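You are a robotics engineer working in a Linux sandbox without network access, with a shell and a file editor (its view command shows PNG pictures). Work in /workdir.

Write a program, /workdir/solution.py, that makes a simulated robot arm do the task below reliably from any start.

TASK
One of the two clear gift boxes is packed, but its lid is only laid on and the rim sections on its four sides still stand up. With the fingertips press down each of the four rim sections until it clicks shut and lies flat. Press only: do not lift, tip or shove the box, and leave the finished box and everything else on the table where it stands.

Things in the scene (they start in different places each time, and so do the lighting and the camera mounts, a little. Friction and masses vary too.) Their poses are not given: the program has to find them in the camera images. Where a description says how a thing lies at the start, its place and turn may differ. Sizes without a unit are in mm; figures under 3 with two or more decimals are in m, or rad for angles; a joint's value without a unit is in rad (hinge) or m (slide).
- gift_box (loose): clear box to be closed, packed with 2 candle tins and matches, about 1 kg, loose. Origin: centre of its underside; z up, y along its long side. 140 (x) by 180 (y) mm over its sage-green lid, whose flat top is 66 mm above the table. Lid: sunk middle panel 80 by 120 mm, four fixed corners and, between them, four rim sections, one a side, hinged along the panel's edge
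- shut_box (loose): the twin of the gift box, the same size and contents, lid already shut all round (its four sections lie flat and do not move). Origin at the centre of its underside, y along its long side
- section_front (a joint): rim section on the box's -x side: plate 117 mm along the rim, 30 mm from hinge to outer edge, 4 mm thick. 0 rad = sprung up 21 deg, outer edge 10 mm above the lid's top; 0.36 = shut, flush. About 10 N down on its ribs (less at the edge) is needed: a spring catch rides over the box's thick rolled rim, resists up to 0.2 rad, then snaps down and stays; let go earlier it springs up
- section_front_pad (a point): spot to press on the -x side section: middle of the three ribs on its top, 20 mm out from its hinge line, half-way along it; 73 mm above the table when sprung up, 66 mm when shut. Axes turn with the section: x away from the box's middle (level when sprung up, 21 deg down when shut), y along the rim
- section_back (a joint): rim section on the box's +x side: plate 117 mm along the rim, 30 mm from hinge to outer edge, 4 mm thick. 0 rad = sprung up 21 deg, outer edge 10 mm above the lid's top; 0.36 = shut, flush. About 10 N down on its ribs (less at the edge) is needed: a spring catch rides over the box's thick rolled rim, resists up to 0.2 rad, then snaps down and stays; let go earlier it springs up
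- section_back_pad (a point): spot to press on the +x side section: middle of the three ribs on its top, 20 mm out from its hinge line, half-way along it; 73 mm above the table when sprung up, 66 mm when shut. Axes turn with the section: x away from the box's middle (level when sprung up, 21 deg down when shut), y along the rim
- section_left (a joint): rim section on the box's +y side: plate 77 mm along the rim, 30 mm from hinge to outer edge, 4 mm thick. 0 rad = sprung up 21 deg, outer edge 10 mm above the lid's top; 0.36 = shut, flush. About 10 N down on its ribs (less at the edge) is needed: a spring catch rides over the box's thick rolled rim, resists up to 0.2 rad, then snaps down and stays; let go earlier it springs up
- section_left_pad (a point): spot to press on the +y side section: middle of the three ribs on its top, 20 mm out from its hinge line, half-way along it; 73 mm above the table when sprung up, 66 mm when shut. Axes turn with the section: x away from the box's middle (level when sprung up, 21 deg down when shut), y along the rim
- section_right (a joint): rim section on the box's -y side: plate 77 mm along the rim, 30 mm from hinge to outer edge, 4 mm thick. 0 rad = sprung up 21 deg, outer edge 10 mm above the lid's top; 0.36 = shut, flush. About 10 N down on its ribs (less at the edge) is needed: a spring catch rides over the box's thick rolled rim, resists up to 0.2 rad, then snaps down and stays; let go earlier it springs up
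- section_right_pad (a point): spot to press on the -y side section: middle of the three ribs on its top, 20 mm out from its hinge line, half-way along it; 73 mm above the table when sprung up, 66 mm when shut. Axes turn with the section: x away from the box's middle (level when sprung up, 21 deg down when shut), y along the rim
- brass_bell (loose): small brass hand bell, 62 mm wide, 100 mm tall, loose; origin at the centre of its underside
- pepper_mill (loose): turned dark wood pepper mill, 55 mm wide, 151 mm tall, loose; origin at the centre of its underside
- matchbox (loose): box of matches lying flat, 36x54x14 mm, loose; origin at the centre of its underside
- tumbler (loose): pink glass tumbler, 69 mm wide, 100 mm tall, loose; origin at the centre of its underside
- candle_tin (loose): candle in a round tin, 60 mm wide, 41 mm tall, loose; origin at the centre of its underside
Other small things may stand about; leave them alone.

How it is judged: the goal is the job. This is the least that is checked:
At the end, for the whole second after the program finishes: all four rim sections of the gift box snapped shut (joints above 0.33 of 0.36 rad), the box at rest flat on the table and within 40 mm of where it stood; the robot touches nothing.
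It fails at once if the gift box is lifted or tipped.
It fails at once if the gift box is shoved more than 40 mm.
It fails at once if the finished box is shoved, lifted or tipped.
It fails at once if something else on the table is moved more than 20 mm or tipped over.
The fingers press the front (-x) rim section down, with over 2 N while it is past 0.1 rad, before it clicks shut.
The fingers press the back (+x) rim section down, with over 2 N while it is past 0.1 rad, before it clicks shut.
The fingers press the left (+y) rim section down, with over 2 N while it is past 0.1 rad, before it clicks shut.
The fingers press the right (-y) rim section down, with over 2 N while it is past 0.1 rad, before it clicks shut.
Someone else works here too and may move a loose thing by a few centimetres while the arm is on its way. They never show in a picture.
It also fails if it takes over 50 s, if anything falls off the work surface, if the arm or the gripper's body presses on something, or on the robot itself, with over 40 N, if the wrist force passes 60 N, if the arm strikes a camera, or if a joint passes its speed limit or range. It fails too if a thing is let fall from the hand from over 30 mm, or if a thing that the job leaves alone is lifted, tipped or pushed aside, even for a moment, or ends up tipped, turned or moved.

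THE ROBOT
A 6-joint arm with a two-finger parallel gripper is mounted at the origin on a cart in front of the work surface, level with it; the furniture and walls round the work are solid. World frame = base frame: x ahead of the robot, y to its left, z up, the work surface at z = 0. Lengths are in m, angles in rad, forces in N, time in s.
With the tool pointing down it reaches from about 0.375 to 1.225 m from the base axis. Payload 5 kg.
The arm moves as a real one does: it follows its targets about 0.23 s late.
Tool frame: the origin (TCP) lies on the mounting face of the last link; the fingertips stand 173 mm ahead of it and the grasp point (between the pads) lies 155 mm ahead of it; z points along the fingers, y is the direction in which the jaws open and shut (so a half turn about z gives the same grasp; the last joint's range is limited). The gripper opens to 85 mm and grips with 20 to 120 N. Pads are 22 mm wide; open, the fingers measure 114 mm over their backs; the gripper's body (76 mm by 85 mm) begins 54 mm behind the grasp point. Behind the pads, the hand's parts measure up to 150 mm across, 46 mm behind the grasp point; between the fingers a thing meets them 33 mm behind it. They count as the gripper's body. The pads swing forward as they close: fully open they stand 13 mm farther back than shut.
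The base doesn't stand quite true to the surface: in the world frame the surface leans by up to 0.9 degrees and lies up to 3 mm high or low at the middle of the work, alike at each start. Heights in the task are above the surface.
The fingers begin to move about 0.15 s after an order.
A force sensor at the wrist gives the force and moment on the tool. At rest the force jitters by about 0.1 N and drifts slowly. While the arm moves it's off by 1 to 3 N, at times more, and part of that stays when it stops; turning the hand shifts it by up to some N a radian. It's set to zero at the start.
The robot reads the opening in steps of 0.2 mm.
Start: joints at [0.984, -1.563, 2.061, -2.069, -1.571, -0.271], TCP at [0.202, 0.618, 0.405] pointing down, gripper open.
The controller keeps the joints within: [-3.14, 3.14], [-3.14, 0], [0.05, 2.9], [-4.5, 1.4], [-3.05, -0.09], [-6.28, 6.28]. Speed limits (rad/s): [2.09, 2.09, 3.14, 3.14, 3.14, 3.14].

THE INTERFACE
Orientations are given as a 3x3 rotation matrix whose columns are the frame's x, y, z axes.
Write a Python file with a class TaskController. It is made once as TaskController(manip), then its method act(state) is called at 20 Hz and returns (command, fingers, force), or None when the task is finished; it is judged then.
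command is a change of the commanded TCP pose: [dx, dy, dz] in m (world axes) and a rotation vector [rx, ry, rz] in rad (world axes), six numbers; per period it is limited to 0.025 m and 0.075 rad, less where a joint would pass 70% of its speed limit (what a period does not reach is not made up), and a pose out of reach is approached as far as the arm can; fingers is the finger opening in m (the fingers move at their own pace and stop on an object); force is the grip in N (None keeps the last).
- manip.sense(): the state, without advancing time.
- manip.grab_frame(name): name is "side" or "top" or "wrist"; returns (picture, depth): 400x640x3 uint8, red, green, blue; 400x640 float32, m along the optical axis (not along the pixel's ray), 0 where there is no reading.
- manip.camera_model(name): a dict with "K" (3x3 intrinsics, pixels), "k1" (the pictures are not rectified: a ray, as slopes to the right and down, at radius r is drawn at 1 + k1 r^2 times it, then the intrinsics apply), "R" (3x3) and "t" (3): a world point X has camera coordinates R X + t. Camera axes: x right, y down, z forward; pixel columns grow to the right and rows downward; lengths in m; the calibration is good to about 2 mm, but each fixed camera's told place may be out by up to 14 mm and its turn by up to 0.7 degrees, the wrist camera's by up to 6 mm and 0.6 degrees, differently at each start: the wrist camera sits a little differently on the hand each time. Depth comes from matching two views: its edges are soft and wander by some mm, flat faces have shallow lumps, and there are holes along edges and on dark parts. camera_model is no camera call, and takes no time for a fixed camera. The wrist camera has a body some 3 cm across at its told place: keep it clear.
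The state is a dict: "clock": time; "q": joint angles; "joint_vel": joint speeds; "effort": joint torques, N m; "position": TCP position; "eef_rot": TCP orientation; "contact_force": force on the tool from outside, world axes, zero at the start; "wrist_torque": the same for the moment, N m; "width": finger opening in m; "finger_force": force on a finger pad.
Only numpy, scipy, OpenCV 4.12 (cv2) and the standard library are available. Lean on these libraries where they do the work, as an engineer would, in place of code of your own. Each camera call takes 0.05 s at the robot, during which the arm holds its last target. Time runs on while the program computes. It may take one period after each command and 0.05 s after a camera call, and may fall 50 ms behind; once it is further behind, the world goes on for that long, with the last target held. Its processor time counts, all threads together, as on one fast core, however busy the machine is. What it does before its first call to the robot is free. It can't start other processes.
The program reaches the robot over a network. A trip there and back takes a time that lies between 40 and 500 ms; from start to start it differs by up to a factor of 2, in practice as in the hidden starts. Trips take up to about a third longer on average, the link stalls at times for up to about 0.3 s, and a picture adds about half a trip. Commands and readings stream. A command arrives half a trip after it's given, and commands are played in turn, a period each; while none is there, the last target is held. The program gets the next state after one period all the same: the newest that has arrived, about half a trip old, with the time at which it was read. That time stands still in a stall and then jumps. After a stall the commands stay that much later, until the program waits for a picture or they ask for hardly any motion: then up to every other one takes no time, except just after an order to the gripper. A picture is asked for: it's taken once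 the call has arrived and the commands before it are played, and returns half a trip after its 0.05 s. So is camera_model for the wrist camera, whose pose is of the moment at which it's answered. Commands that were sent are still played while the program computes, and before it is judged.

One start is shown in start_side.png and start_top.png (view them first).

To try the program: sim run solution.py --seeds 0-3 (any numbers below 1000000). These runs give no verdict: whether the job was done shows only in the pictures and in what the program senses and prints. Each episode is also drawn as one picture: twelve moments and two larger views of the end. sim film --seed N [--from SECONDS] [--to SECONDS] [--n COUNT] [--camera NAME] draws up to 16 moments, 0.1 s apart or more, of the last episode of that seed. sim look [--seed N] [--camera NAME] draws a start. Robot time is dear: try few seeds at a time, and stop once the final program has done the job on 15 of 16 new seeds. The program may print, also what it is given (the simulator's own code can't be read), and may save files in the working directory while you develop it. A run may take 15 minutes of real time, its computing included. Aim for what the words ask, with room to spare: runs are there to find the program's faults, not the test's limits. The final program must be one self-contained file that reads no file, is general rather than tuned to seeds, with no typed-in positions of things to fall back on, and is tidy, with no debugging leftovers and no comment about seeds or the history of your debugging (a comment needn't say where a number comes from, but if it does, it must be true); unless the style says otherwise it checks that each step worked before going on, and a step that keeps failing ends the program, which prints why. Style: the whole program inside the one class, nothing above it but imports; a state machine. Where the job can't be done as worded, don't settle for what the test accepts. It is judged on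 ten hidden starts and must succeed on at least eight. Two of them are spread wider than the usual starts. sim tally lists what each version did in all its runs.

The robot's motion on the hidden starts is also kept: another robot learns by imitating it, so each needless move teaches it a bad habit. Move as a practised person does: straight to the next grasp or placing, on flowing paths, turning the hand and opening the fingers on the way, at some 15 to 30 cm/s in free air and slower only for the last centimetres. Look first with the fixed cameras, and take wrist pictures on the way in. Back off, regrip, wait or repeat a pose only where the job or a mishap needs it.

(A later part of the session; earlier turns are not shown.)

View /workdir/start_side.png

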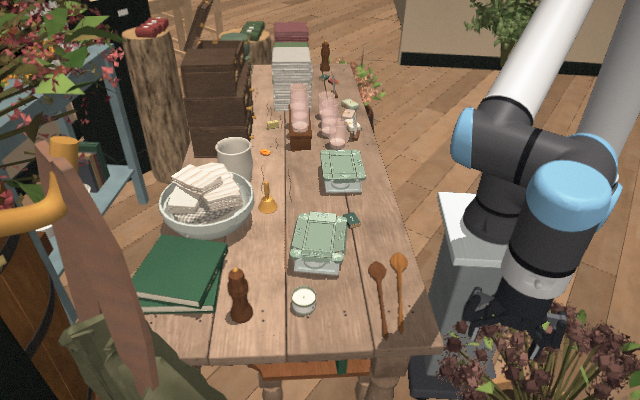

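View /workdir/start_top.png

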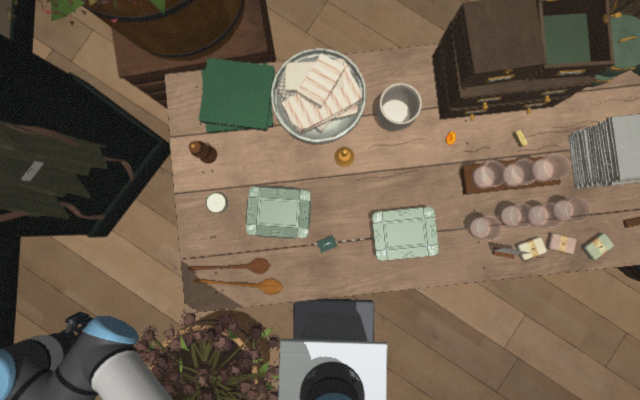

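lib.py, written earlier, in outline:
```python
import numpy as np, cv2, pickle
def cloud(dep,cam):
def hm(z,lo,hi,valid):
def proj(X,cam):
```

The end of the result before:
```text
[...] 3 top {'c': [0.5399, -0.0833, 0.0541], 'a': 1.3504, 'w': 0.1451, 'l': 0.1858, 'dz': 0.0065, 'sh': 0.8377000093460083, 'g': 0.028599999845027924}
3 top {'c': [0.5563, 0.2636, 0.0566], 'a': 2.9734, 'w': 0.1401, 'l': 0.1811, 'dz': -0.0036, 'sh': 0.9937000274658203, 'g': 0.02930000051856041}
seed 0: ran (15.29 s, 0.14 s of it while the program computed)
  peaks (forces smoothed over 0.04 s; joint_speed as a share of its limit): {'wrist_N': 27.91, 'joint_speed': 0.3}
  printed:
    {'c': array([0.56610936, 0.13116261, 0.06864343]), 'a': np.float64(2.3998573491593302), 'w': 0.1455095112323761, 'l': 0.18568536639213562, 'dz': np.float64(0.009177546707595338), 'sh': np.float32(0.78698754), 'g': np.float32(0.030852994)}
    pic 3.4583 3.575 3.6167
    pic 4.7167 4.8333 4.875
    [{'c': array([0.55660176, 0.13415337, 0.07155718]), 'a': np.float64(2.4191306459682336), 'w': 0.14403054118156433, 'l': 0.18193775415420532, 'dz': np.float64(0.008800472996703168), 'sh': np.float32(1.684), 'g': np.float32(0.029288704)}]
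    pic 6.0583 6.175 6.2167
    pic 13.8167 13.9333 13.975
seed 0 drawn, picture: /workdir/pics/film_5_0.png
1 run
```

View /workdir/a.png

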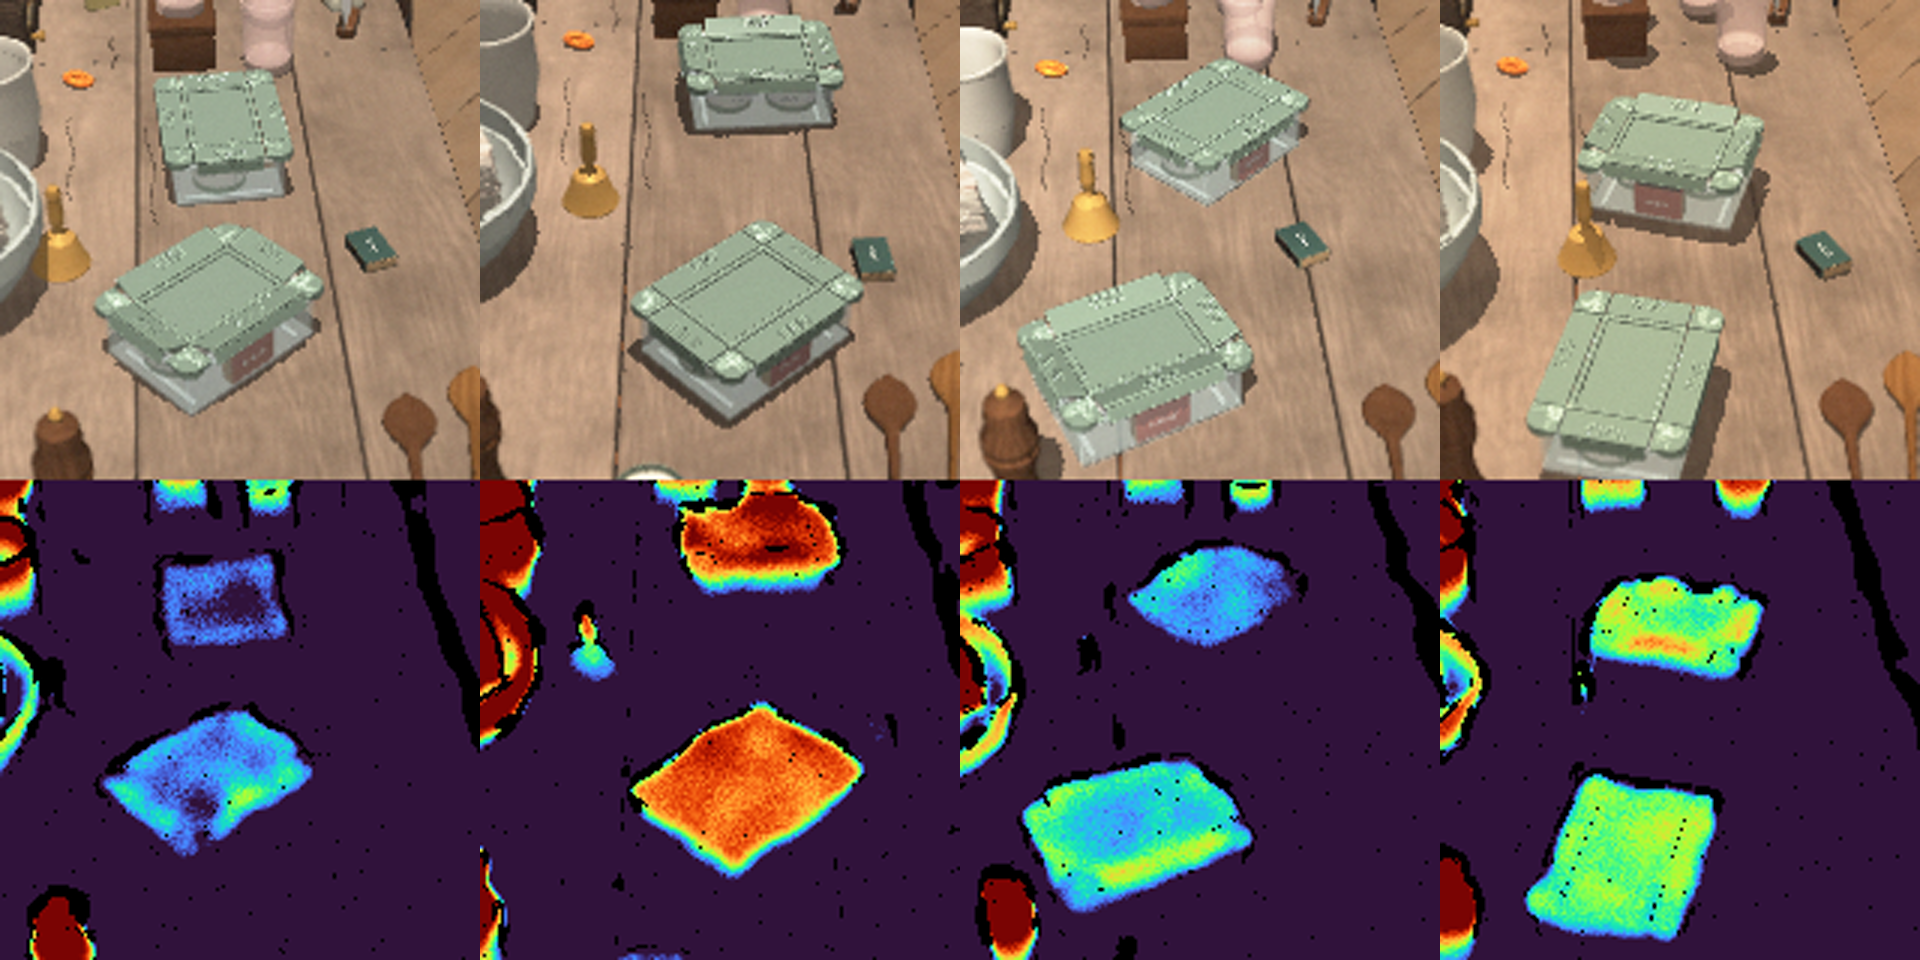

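```bash
cd /workdir; cat > v3.py <<'E'
from lib import *
np.set_printoptions(precision=4,suppress=True)
log,pics=pickle.load(open('d/exp1.pkl','rb'))
rows=[]
for im,dep,cam,st in pics:
    P=cloud(dep,cam);rows.append(np.hstack([im[...,::-1],hm(P[...,2],0.055,.085,dep>0),hm(dep,0.05,.4,dep>0)]))
cv2.imwrite('a.png',np.vstack(rows))
for i,(st,p) in enumerate(log):
    if i<150 and i%4: continue
    print('%.3f'%st['clock'],'cmd %.1f z %.2f'%(p[2]*1e3-173,st['position'][2]*1e3-173),np.round((st['position']-p)[:2]*1e3,1),np.round(st['contact_force'],1),np.round(st['wrist_torque'],2),st['width'],round(st['finger_force'],1))
E
python3 v3.py
```

View /workdir/a.png

View /workdir/pics/film_5_0.png

```text
0.000 cmd 231.7 z 231.73 [-0.3  0.4] [0. 0. 0.] [-0. -0.  0.] 0.085324 0.0
0.358 cmd 231.4 z 231.72 [-6.5  8.9] [-0.3  0.3  0.1] [0.03 0.02 0.01] 0.084826 0.0
0.558 cmd 230.7 z 231.58 [-17.8  24.3] [-0.7  1.  -0.5] [0.06 0.04 0.01] 0.057768 0.0
0.758 cmd 229.7 z 231.15 [-29.6  40.6] [-1.7 -0.6  0.8] [ 0.05  0.03 -0.  ] 0.026892 0.0
0.958 cmd 228.4 z 230.39 [-40.1  55.4] [-0.8 -0.6 -0.3] [ 0.05  0.02 -0.01] 0.000166 0.0
1.158 cmd 226.9 z 229.37 [-48.5  67.5] [ 1.3  0.3 -0.1] [ 0.02  0.   -0.02] 0.0 0.0
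1.358 cmd 225.2 z 228.02 [-54.4  76.2] [ 1.2  1.9 -1.2] [ 0.   -0.02 -0.01] 0.0 0.0
1.558 cmd 223.4 z 226.37 [-57.6  81.2] [ 0.8 -0.1  0.4] [-0.02 -0.05 -0.01] 0.0 0.0
1.758 cmd 221.7 z 224.65 [-58.1  82.3] [ 1.9 -0.9 -1.1] [-0.05 -0.07 -0.02] 0.0 0.0
1.958 cmd 220.1 z 222.81 [-55.7  79.2] [ 3.9 -3.8 -0.2] [-0.08 -0.1  -0.03] 0.0 0.0
2.158 cmd 218.6 z 221.08 [-50.6  72.1] [ 1.8 -3.1 -0.7] [-0.12 -0.11 -0.03] 0.0 0.0
2.358 cmd 217.5 z 219.49 [-43.   61.3] [ 2.2 -3.6 -0.4] [-0.16 -0.11 -0.04] 0.0 0.0
2.558 cmd 216.6 z 218.23 [-33.3  47.3] [ 2.5 -4.6  0.6] [-0.19 -0.12 -0.06] 0.0 0.0
2.758 cmd 216.1 z 217.22 [-21.7  30.9] [ 3.6 -3.7 -1.2] [-0.21 -0.11 -0.05] 0.0 0.0
2.958 cmd 216.0 z 216.51 [-9.3 13.3] [ 2.2 -5.3  0.5] [-0.22 -0.12 -0.05] 0.0 0.0
3.158 cmd 216.0 z 216.13 [-2.3  3.4] [ 2.  -5.5 -0.5] [-0.22 -0.1  -0.05] 0.0 0.0
3.358 cmd 216.0 z 216.06 [-0.5  0.7] [ 2.  -5.4 -0.2] [-0.18 -0.07 -0.06] 0.0 0.0
3.717 cmd 207.2 z 216.01 [ 1.1 -0.9] [ 1.8 -5.  -0.1] [-0.16 -0.07 -0.06] 0.0 0.0
3.917 cmd 178.2 z 212.10 [ 4.3 -3.7] [ 2.3 -5.1  0.1] [-0.19 -0.08 -0.04] 0.0 0.0
4.117 cmd 157.0 z 192.84 [ 4.7 -4. ] [ 2.6 -6.   0.4] [-0.18 -0.09 -0.06] 0.0 0.0
4.317 cmd 156.0 z 169.28 [ 1.9 -1.5] [ 2.1 -5.  -0.7] [-0.16 -0.06 -0.06] 0.0 0.0
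4.517 cmd 156.0 z 158.94 [ 0.4 -0.3] [ 2.1 -5.1 -0.5] [-0.17 -0.07 -0.06] 0.0 0.0
4.717 cmd 155.1 z 156.60 [ 0.4 -0.3] [ 2.  -5.2  0. ] [-0.16 -0.07 -0.04] 0.0 0.0
5.158 cmd 137.5 z 155.57 [ 8.  -5.2] [ 1.7 -5.6 -0.1] [-0.2  -0.08 -0.05] 0.0 0.0
5.358 cmd 113.3 z 146.15 [14.6 -9.5] [ 2.2 -5.1  0.8] [-0.19 -0.1  -0.05] 0.0 0.0
5.558 cmd 106.0 z 126.04 [ 9.1 -5.8] [ 2.2 -5.   0.7] [-0.16 -0.06 -0.05] 0.0 0.0
5.758 cmd 106.0 z 111.31 [ 2.5 -1.5] [ 2.  -5.5 -0.2] [-0.15 -0.04 -0.05] 0.0 0.0
5.958 cmd 106.0 z 107.13 [ 0.5 -0.3] [ 2.2 -5.1 -0.1] [-0.17 -0.07 -0.06] 0.0 0.0
6.317 cmd 102.8 z 106.06 [0. 0.] [ 2.2 -5.2 -0.1] [-0.17 -0.06 -0.06] 0.0 0.0
6.517 cmd 92.2 z 104.57 [0. 0.] [ 1.6 -5.5  0.1] [-0.18 -0.06 -0.05] 0.0 0.0
6.717 cmd 84.4 z 97.55 [0.1 0. ] [ 2.5 -5.4  0.5] [-0.17 -0.08 -0.06] 0.0 0.0
6.917 cmd 84.0 z 88.88 [0. 0.] [ 1.5 -5.1  0.2] [-0.18 -0.07 -0.06] 0.0 0.0
7.117 cmd 84.0 z 85.11 [-0.  0.] [ 1.9 -5.   0.1] [-0.17 -0.07 -0.06] 0.0 0.0
7.317 cmd 83.8 z 84.24 [0. 0.] [ 2.1 -5.1 -0. ] [-0.18 -0.06 -0.06] 0.0 0.0
7.517 cmd 83.0 z 84.00 [-0.  0.] [ 2.2 -5.1 -0. ] [-0.17 -0.08 -0.06] 0.0 0.0
7.717 cmd 82.2 z 83.42 [-0.  0.] [ 2.3 -4.9 -0.1] [-0.18 -0.09 -0.05] 0.0 0.0
7.917 cmd 81.4 z 82.69 [0. 0.] [ 2.2 -4.6  0.1] [-0.17 -0.07 -0.06] 0.0 0.0
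8.117 cmd 80.6 z 81.88 [-0.  0.] [ 2.1 -4.9  0.1] [-0.17 -0.06 -0.04] 0.0 0.0
8.217 cmd 80.2 z 81.48 [-0.  0.] [ 2.1 -5.   0.1] [-0.17 -0.08 -0.06] 0.0 0.0
8.267 cmd 80.0 z 81.27 [-0.  0.] [ 2.2 -5.   0. ] [-0.17 -0.07 -0.05] 0.0 0.0
8.317 cmd 79.8 z 81.08 [0. 0.] [ 2.1 -5.1  0.1] [-0.18 -0.07 -0.06] 0.0 0.0
8.367 cmd 79.6 z 80.88 [-0.  0.] [ 2.  -5.4  0. ] [-0.18 -0.08 -0.05] 0.0 0.0
8.417 cmd 79.4 z 80.69 [-0.  0.] [ 2.  -5.1  0.2] [-0.17 -0.06 -0.05] 0.0 0.0
8.467 cmd 79.2 z 80.49 [-0.  0.] [ 1.9 -5.2  0.2] [-0.17 -0.07 -0.05] 0.0 0.0
8.517 cmd 79.0 z 80.30 [0. 0.] [ 2. -5.  0.] [-0.17 -0.08 -0.05] 0.0 0.0
8.567 cmd 78.8 z 80.08 [0. 0.] [ 2.3 -5.1 -0. ] [-0.18 -0.08 -0.04] 0.0 0.0
8.617 cmd 78.6 z 79.88 [0. 0.] [ 2.1 -5.5 -0. ] [-0.17 -0.08 -0.05] 0.0 0.0
8.667 cmd 78.4 z 79.67 [-0.  0.] [ 2.1 -5.4 -0.1] [-0.17 -0.07 -0.05] 0.0 0.0
8.717 cmd 78.2 z 79.48 [-0.  0.] [ 2.1 -5.2  0.3] [-0.17 -0.07 -0.05] 0.0 0.0
8.767 cmd 78.0 z 79.28 [-0.  0.] [ 2.3 -5.1 -0.1] [-0.18 -0.08 -0.05] 0.0 0.0
8.817 cmd 77.8 z 79.08 [0. 0.] [ 2.  -5.  -0.2] [-0.16 -0.06 -0.06] 0.0 0.0
8.867 cmd 77.6 z 78.87 [-0.  0.] [ 2.  -5.1 -0.1] [-0.17 -0.08 -0.05] 0.0 0.0
8.917 cmd 77.4 z 78.67 [-0.  0.] [ 2.  -5.2  0.1] [-0.17 -0.06 -0.06] 0.0 0.0
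8.967 cmd 77.2 z 78.50 [-0.  0.] [ 1.9 -5.4  0.3] [-0.18 -0.07 -0.06] 0.0 0.0
9.017 cmd 77.0 z 78.29 [0. 0.] [ 2.  -5.2  0.4] [-0.18 -0.06 -0.05] 0.0 0.1
9.067 cmd 76.8 z 78.12 [0. 0.] [ 1.5 -5.1  0.7] [-0.1   0.05 -0.05] 0.0 0.3
9.117 cmd 76.6 z 77.90 [0. 0.] [ 1.1 -4.8  1. ] [-0.01  0.15 -0.05] 0.0 0.5
9.167 cmd 76.4 z 77.69 [-0.  0.] [ 1.2 -4.5  1. ] [ 0.03  0.18 -0.05] 0.0 0.5
9.217 cmd 76.2 z 77.49 [-0.  0.] [ 1.2 -4.8  1. ] [ 0.03  0.17 -0.05] 0.0 0.5
9.267 cmd 76.0 z 77.26 [-0.  0.] [ 1.4 -4.4  1.2] [ 0.04  0.18 -0.05] 0.0 0.5
9.317 cmd 75.8 z 77.09 [-0.  0.] [ 1.4 -4.6  1.1] [ 0.02  0.14 -0.04] 0.0 0.5
9.367 cmd 75.6 z 76.87 [-0.  0.] [ 1.1 -4.4  2. ] [ 0.05  0.25 -0.05] 0.0 0.9
9.417 cmd 75.4 z 76.75 [0. 0.] [ 0.9 -4.5  2.5] [ 0.03  0.27 -0.05] 0.0 1.0
9.467 cmd 75.2 z 76.55 [0. 0.] [ 0.6 -4.6  3.2] [ 0.06  0.37 -0.05] 0.0 1.2
9.517 cmd 75.0 z 76.36 [0. 0.] [ 0.  -4.2  3.7] [ 0.14  0.51 -0.05] -0.0 1.5
9.567 cmd 74.8 z 76.16 [0.  0.1] [-0.2 -4.   4.6] [ 0.24  0.66 -0.04] -0.0 1.7
9.617 cmd 74.6 z 75.98 [0.  0.1] [-0.5 -3.7  5.2] [ 0.3   0.75 -0.04] -0.0 2.0
9.667 cmd 74.4 z 75.78 [-0.   0.1] [-1.  -3.8  5.6] [ 0.32  0.84 -0.04] -0.0 2.2
9.717 cmd 74.2 z 75.65 [0.  0.1] [-1.2 -3.7  5.8] [ 0.35  0.86 -0.05] -0.0 2.3
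9.767 cmd 74.0 z 75.45 [0.  0.1] [-1.3 -3.4  6.2] [ 0.38  0.9  -0.05] -0.0 2.5
9.817 cmd 73.8 z 75.21 [0.  0.1] [-1.4 -3.2  6.5] [ 0.47  1.01 -0.05] -0.0 2.6
9.867 cmd 73.6 z 75.07 [0.  0.1] [-1.6 -3.2  6.7] [ 0.47  1.02 -0.05] -0.0 2.7
9.917 cmd 73.4 z 74.84 [0.  0.1] [-1.1 -3.1  6.7] [ 0.48  0.89 -0.05] -0.0 2.8
9.967 cmd 73.2 z 74.65 [0.  0.1] [-1.5 -3.   6.7] [ 0.52  0.91 -0.06] -0.0 2.8
10.017 cmd 73.0 z 74.47 [0.  0.1] [-1.5 -2.8  7. ] [ 0.56  0.92 -0.05] -0.0 2.9
10.067 cmd 72.8 z 74.28 [0.  0.1] [-1.2 -2.8  7. ] [ 0.58  0.91 -0.05] -0.0 2.9
10.117 cmd 72.6 z 74.09 [0.1 0.1] [-0.9 -2.7  6.9] [ 0.59  0.88 -0.05] -0.0 2.9
10.167 cmd 72.4 z 73.87 [0.  0.1] [-1.2 -2.4  7. ] [ 0.61  0.88 -0.05] -0.0 2.9
10.217 cmd 72.2 z 73.68 [0.  0.1] [-1.1 -2.6  6.8] [ 0.63  0.85 -0.05] -0.0 2.9
10.267 cmd 72.0 z 73.49 [0.1 0.1] [-1.  -2.5  6.5] [ 0.63  0.82 -0.06] -0.0 2.8
10.317 cmd 71.8 z 73.27 [0.1 0.1] [-0.8 -2.8  6.4] [ 0.64  0.8  -0.06] -0.0 2.7
10.367 cmd 71.6 z 73.09 [0.1 0.1] [-0.8 -2.7  6.2] [ 0.64  0.78 -0.06] -0.0 2.6
10.417 cmd 71.4 z 72.87 [0.1 0.1] [-0.7 -2.5  6.2] [ 0.64  0.75 -0.06] -0.0 2.5
10.467 cmd 71.2 z 72.67 [0.  0.1] [-0.3 -2.3  5.6] [ 0.63  0.71 -0.05] -0.0 2.4
10.517 cmd 71.0 z 72.44 [0.  0.1] [-0.4 -2.5  5.2] [ 0.62  0.68 -0.05] -0.0 2.2
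10.567 cmd 70.8 z 72.21 [0.  0.1] [-0.3 -2.7  4.9] [ 0.62  0.64 -0.04] -0.0 2.1
10.617 cmd 70.6 z 72.03 [0.  0.1] [ 0.  -2.7  4.5] [ 0.58  0.58 -0.06] -0.0 1.9
10.667 cmd 70.4 z 71.79 [0.  0.1] [ 0.3 -2.7  4.2] [ 0.57  0.52 -0.06] -0.0 1.7
10.717 cmd 70.2 z 71.58 [0.  0.1] [ 0.5 -3.   3.9] [ 0.52  0.44 -0.06] -0.0 1.5
10.767 cmd 70.0 z 71.38 [0.  0.1] [ 0.5 -3.2  3.2] [ 0.43  0.34 -0.05] -0.0 1.3
10.817 cmd 69.8 z 71.17 [0.  0.1] [ 0.9 -3.5  2.5] [ 0.33  0.25 -0.06] -0.0 1.0
10.867 cmd 69.6 z 70.95 [-0.   0.1] [ 1.2 -3.8  2. ] [ 0.25  0.17 -0.05] -0.0 0.8
10.917 cmd 69.4 z 70.72 [-0.   0.1] [ 1.7 -4.1  1.4] [ 0.13  0.08 -0.05] -0.0 0.6
10.967 cmd 69.2 z 70.53 [0.  0.1] [ 1.9 -4.5  0.7] [-0.   -0.   -0.05] -0.0 0.3
11.017 cmd 69.0 z 70.31 [-0.  0.] [ 2.2 -5.1  0.2] [-0.14 -0.07 -0.05] 0.0 0.1
11.067 cmd 68.8 z 70.10 [-0.  0.] [ 2.2 -5.1 -0.1] [-0.17 -0.06 -0.06] 0.0 0.0
11.117 cmd 68.6 z 69.87 [-0.  0.] [ 1.8 -5.3 -0.1] [-0.18 -0.06 -0.05] 0.0 0.0
11.167 cmd 68.4 z 69.68 [-0.  0.] [ 1.7 -5.1 -0.1] [-0.17 -0.07 -0.06] 0.0 0.0
11.217 cmd 68.2 z 69.48 [-0.  0.] [ 1.8 -5.  -0.4] [-0.17 -0.06 -0.05] 0.0 0.0
11.267 cmd 68.0 z 69.28 [-0.  0.] [ 1.9 -5.2  0. ] [-0.17 -0.07 -0.06] 0.0 0.0
11.317 cmd 67.8 z 69.09 [0. 0.] [ 1.8 -5.3 -0.1] [-0.18 -0.06 -0.05] 0.0 0.0
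11.367 cmd 67.6 z 68.87 [-0.  0.] [ 1.8 -5.2 -0. ] [-0.18 -0.07 -0.04] 0.0 0.0
11.417 cmd 67.4 z 68.68 [-0.  0.] [ 1.9 -5.5 -0.3] [-0.18 -0.06 -0.05] 0.0 0.0
11.467 cmd 67.2 z 68.50 [0. 0.] [ 1.9 -5.2 -0.3] [-0.18 -0.07 -0.05] 0.0 0.0
11.517 cmd 67.0 z 68.29 [-0.  0.] [ 1.9 -5.2 -0.2] [-0.18 -0.06 -0.05] 0.0 0.0
11.567 cmd 66.8 z 68.06 [-0.  0.] [ 2.  -5.  -0.1] [-0.17 -0.06 -0.05] 0.0 0.0
11.617 cmd 66.6 z 67.86 [-0.  0.] [ 1.9 -5.2 -0.1] [-0.17 -0.05 -0.06] 0.0 0.0
11.667 cmd 66.4 z 67.71 [0. 0.] [ 0.1 -5.1  4.2] [-0.12  0.45 -0.05] 0.0 2.0
11.717 cmd 66.2 z 67.59 [0. 0.] [-1.9 -5.   7.8] [-0.13  1.03 -0.06] 0.0 3.9
11.767 cmd 66.0 z 67.50 [0.1 0. ] [-2.6 -4.9 10.8] [-0.1   1.23 -0.07] 0.0 5.5
11.817 cmd 65.8 z 67.40 [0.1 0.1] [-3.1 -4.6 12.6] [-0.02  1.37 -0.08] 0.0 6.4
11.867 cmd 65.6 z 67.28 [0.2 0.1] [-3.9 -4.4 14.8] [ 0.02  1.53 -0.07] 0.0 7.4
11.917 cmd 65.6 z 67.16 [0.2 0.1] [-3.9 -4.2 16.9] [ 0.06  1.66 -0.07] 0.0 8.5
11.967 cmd 65.6 z 67.08 [0.3 0.1] [-4.6 -4.  18.9] [ 0.09  1.79 -0.07] 0.0 9.6
12.017 cmd 65.6 z 66.99 [0.4 0.1] [-5.  -4.  20.8] [ 0.1   1.94 -0.08] 0.0 10.7
12.067 cmd 65.6 z 66.92 [0.4 0.1] [-5.3 -4.  22.8] [ 0.13  2.05 -0.08] 0.0 11.6
12.117 cmd 65.6 z 66.85 [0.5 0.1] [-5.7 -3.8 24.1] [ 0.14  2.12 -0.08] 0.0 12.2
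12.167 cmd 65.6 z 66.80 [0.5 0.1] [-6.  -3.8 24.9] [ 0.14  2.18 -0.08] 0.0 12.7
12.217 cmd 65.6 z 66.75 [0.5 0.1] [-6.3 -3.7 25.6] [ 0.15  2.22 -0.08] 0.0 13.0
12.267 cmd 65.6 z 66.75 [0.6 0.1] [-6.4 -3.9 26. ] [ 0.15  2.25 -0.09] 0.0 13.2
12.317 cmd 66.2 z 66.72 [0.5 0.2] [-6.3 -3.7 26.2] [ 0.16  2.26 -0.09] 0.0 13.3
12.367 cmd 67.8 z 66.73 [0.3 0.4] [-6.3 -3.7 26.4] [ 0.14  2.28 -0.08] 0.0 13.4
12.417 cmd 70.5 z 66.72 [-0.1  0.7] [-6.5 -3.6 26.4] [ 0.15  2.3  -0.09] 0.0 13.5
12.467 cmd 74.2 z 66.74 [-0.6  1.2] [-5.7 -3.4 24.8] [ 0.18  2.06 -0.08] 0.0 12.6
12.517 cmd 78.8 z 66.95 [-1.2  1.7] [-3.6 -3.1 19.8] [ 0.28  1.52 -0.07] 0.0 10.2
12.567 cmd 84.2 z 67.47 [-2.   2.3] [ 1.2 -2.4  8.6] [ 0.42  0.15 -0.06] 0.0 4.5
12.617 cmd 90.3 z 68.29 [-2.9  2.9] [ 1.8 -4.8 -0.3] [-0.16 -0.03 -0.06] 0.0 0.0
12.667 cmd 96.8 z 69.92 [-3.8  3.5] [ 1.5 -5.3 -0.9] [-0.17 -0.06 -0.06] 0.0 0.0
12.717 cmd 103.7 z 72.54 [-4.3  4. ] [ 1.6 -5.4 -0.8] [-0.16 -0.06 -0.06] 0.0 0.0
12.767 cmd 110.8 z 75.99 [-4.8  4.4] [ 1.5 -5.1 -0.3] [-0.17 -0.06 -0.05] 0.0 0.0
12.817 cmd 117.9 z 80.20 [-5.2  4.8] [ 1.6 -5.4 -0.8] [-0.17 -0.07 -0.04] 0.0 0.0
12.867 cmd 124.8 z 85.07 [-5.4  5. ] [ 1.7 -5.2 -0.5] [-0.18 -0.07 -0.05] 0.0 0.0
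12.917 cmd 131.3 z 90.56 [-5.5  5.2] [ 2.  -5.5 -0.8] [-0.18 -0.05 -0.06] 0.0 0.0
12.967 cmd 137.4 z 96.49 [-5.4  5.2] [ 2.6 -5.4  0.6] [-0.18 -0.06 -0.05] 0.0 0.0
13.017 cmd 142.8 z 102.79 [-5.2  5.1] [ 2.6 -6.3 -0.6] [-0.18 -0.08 -0.05] 0.0 0.0
13.067 cmd 147.4 z 109.23 [-4.9  4.8] [ 2.6 -4.6 -0.1] [-0.17 -0.09 -0.06] 0.0 0.0
13.117 cmd 151.1 z 115.73 [-4.5  4.5] [ 1.5 -4.6  0.3] [-0.16 -0.07 -0.05] 0.0 0.0
13.167 cmd 153.8 z 122.09 [-4.   4.1] [ 1.8 -5.2  0.6] [-0.18 -0.06 -0.04] 0.0 0.0
13.217 cmd 155.4 z 128.16 [-3.4  3.5] [ 1.9 -5.4  0.7] [-0.18 -0.07 -0.06] 0.0 0.0
13.267 cmd 156.0 z 133.85 [-2.7  2.8] [ 1.4 -4.4  0.1] [-0.19 -0.07 -0.06] 0.0 0.0
13.317 cmd 156.0 z 138.92 [-2.   2.2] [ 2.3 -5.6  0.3] [-0.19 -0.07 -0.06] 0.0 0.0
13.367 cmd 156.0 z 143.31 [-1.4  1.6] [ 2.3 -4.9 -0. ] [-0.18 -0.07 -0.05] 0.0 0.0
13.417 cmd 156.0 z 146.90 [-1.   1.2] [ 2.4 -4.7  0.6] [-0.18 -0.07 -0.05] 0.0 0.0
13.467 cmd 156.0 z 149.69 [-0.6  0.8] [ 1.6 -4.9  0.7] [-0.17 -0.07 -0.05] 0.0 0.0
13.517 cmd 156.0 z 151.69 [-0.4  0.6] [ 1.8 -4.5  0.4] [-0.18 -0.07 -0.05] 0.0 0.0
13.567 cmd 156.0 z 153.07 [-0.3  0.4] [ 1.9 -4.9  0. ] [-0.18 -0.06 -0.05] 0.0 0.0
13.617 cmd 156.0 z 154.05 [-0.2  0.3] [ 2.  -5.  -0.2] [-0.18 -0.07 -0.06] 0.0 0.0
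13.667 cmd 156.0 z 154.70 [-0.1  0.2] [ 2.2 -5.3 -0. ] [-0.18 -0.07 -0.05] 0.0 0.0
13.717 cmd 156.0 z 155.12 [-0.1  0.1] [ 2.  -5.1 -0.1] [-0.17 -0.08 -0.05] 0.0 0.0
13.767 cmd 156.0 z 155.43 [-0.1  0.1] [ 2.1 -5.2  0.2] [-0.17 -0.09 -0.05] 0.0 0.0
```

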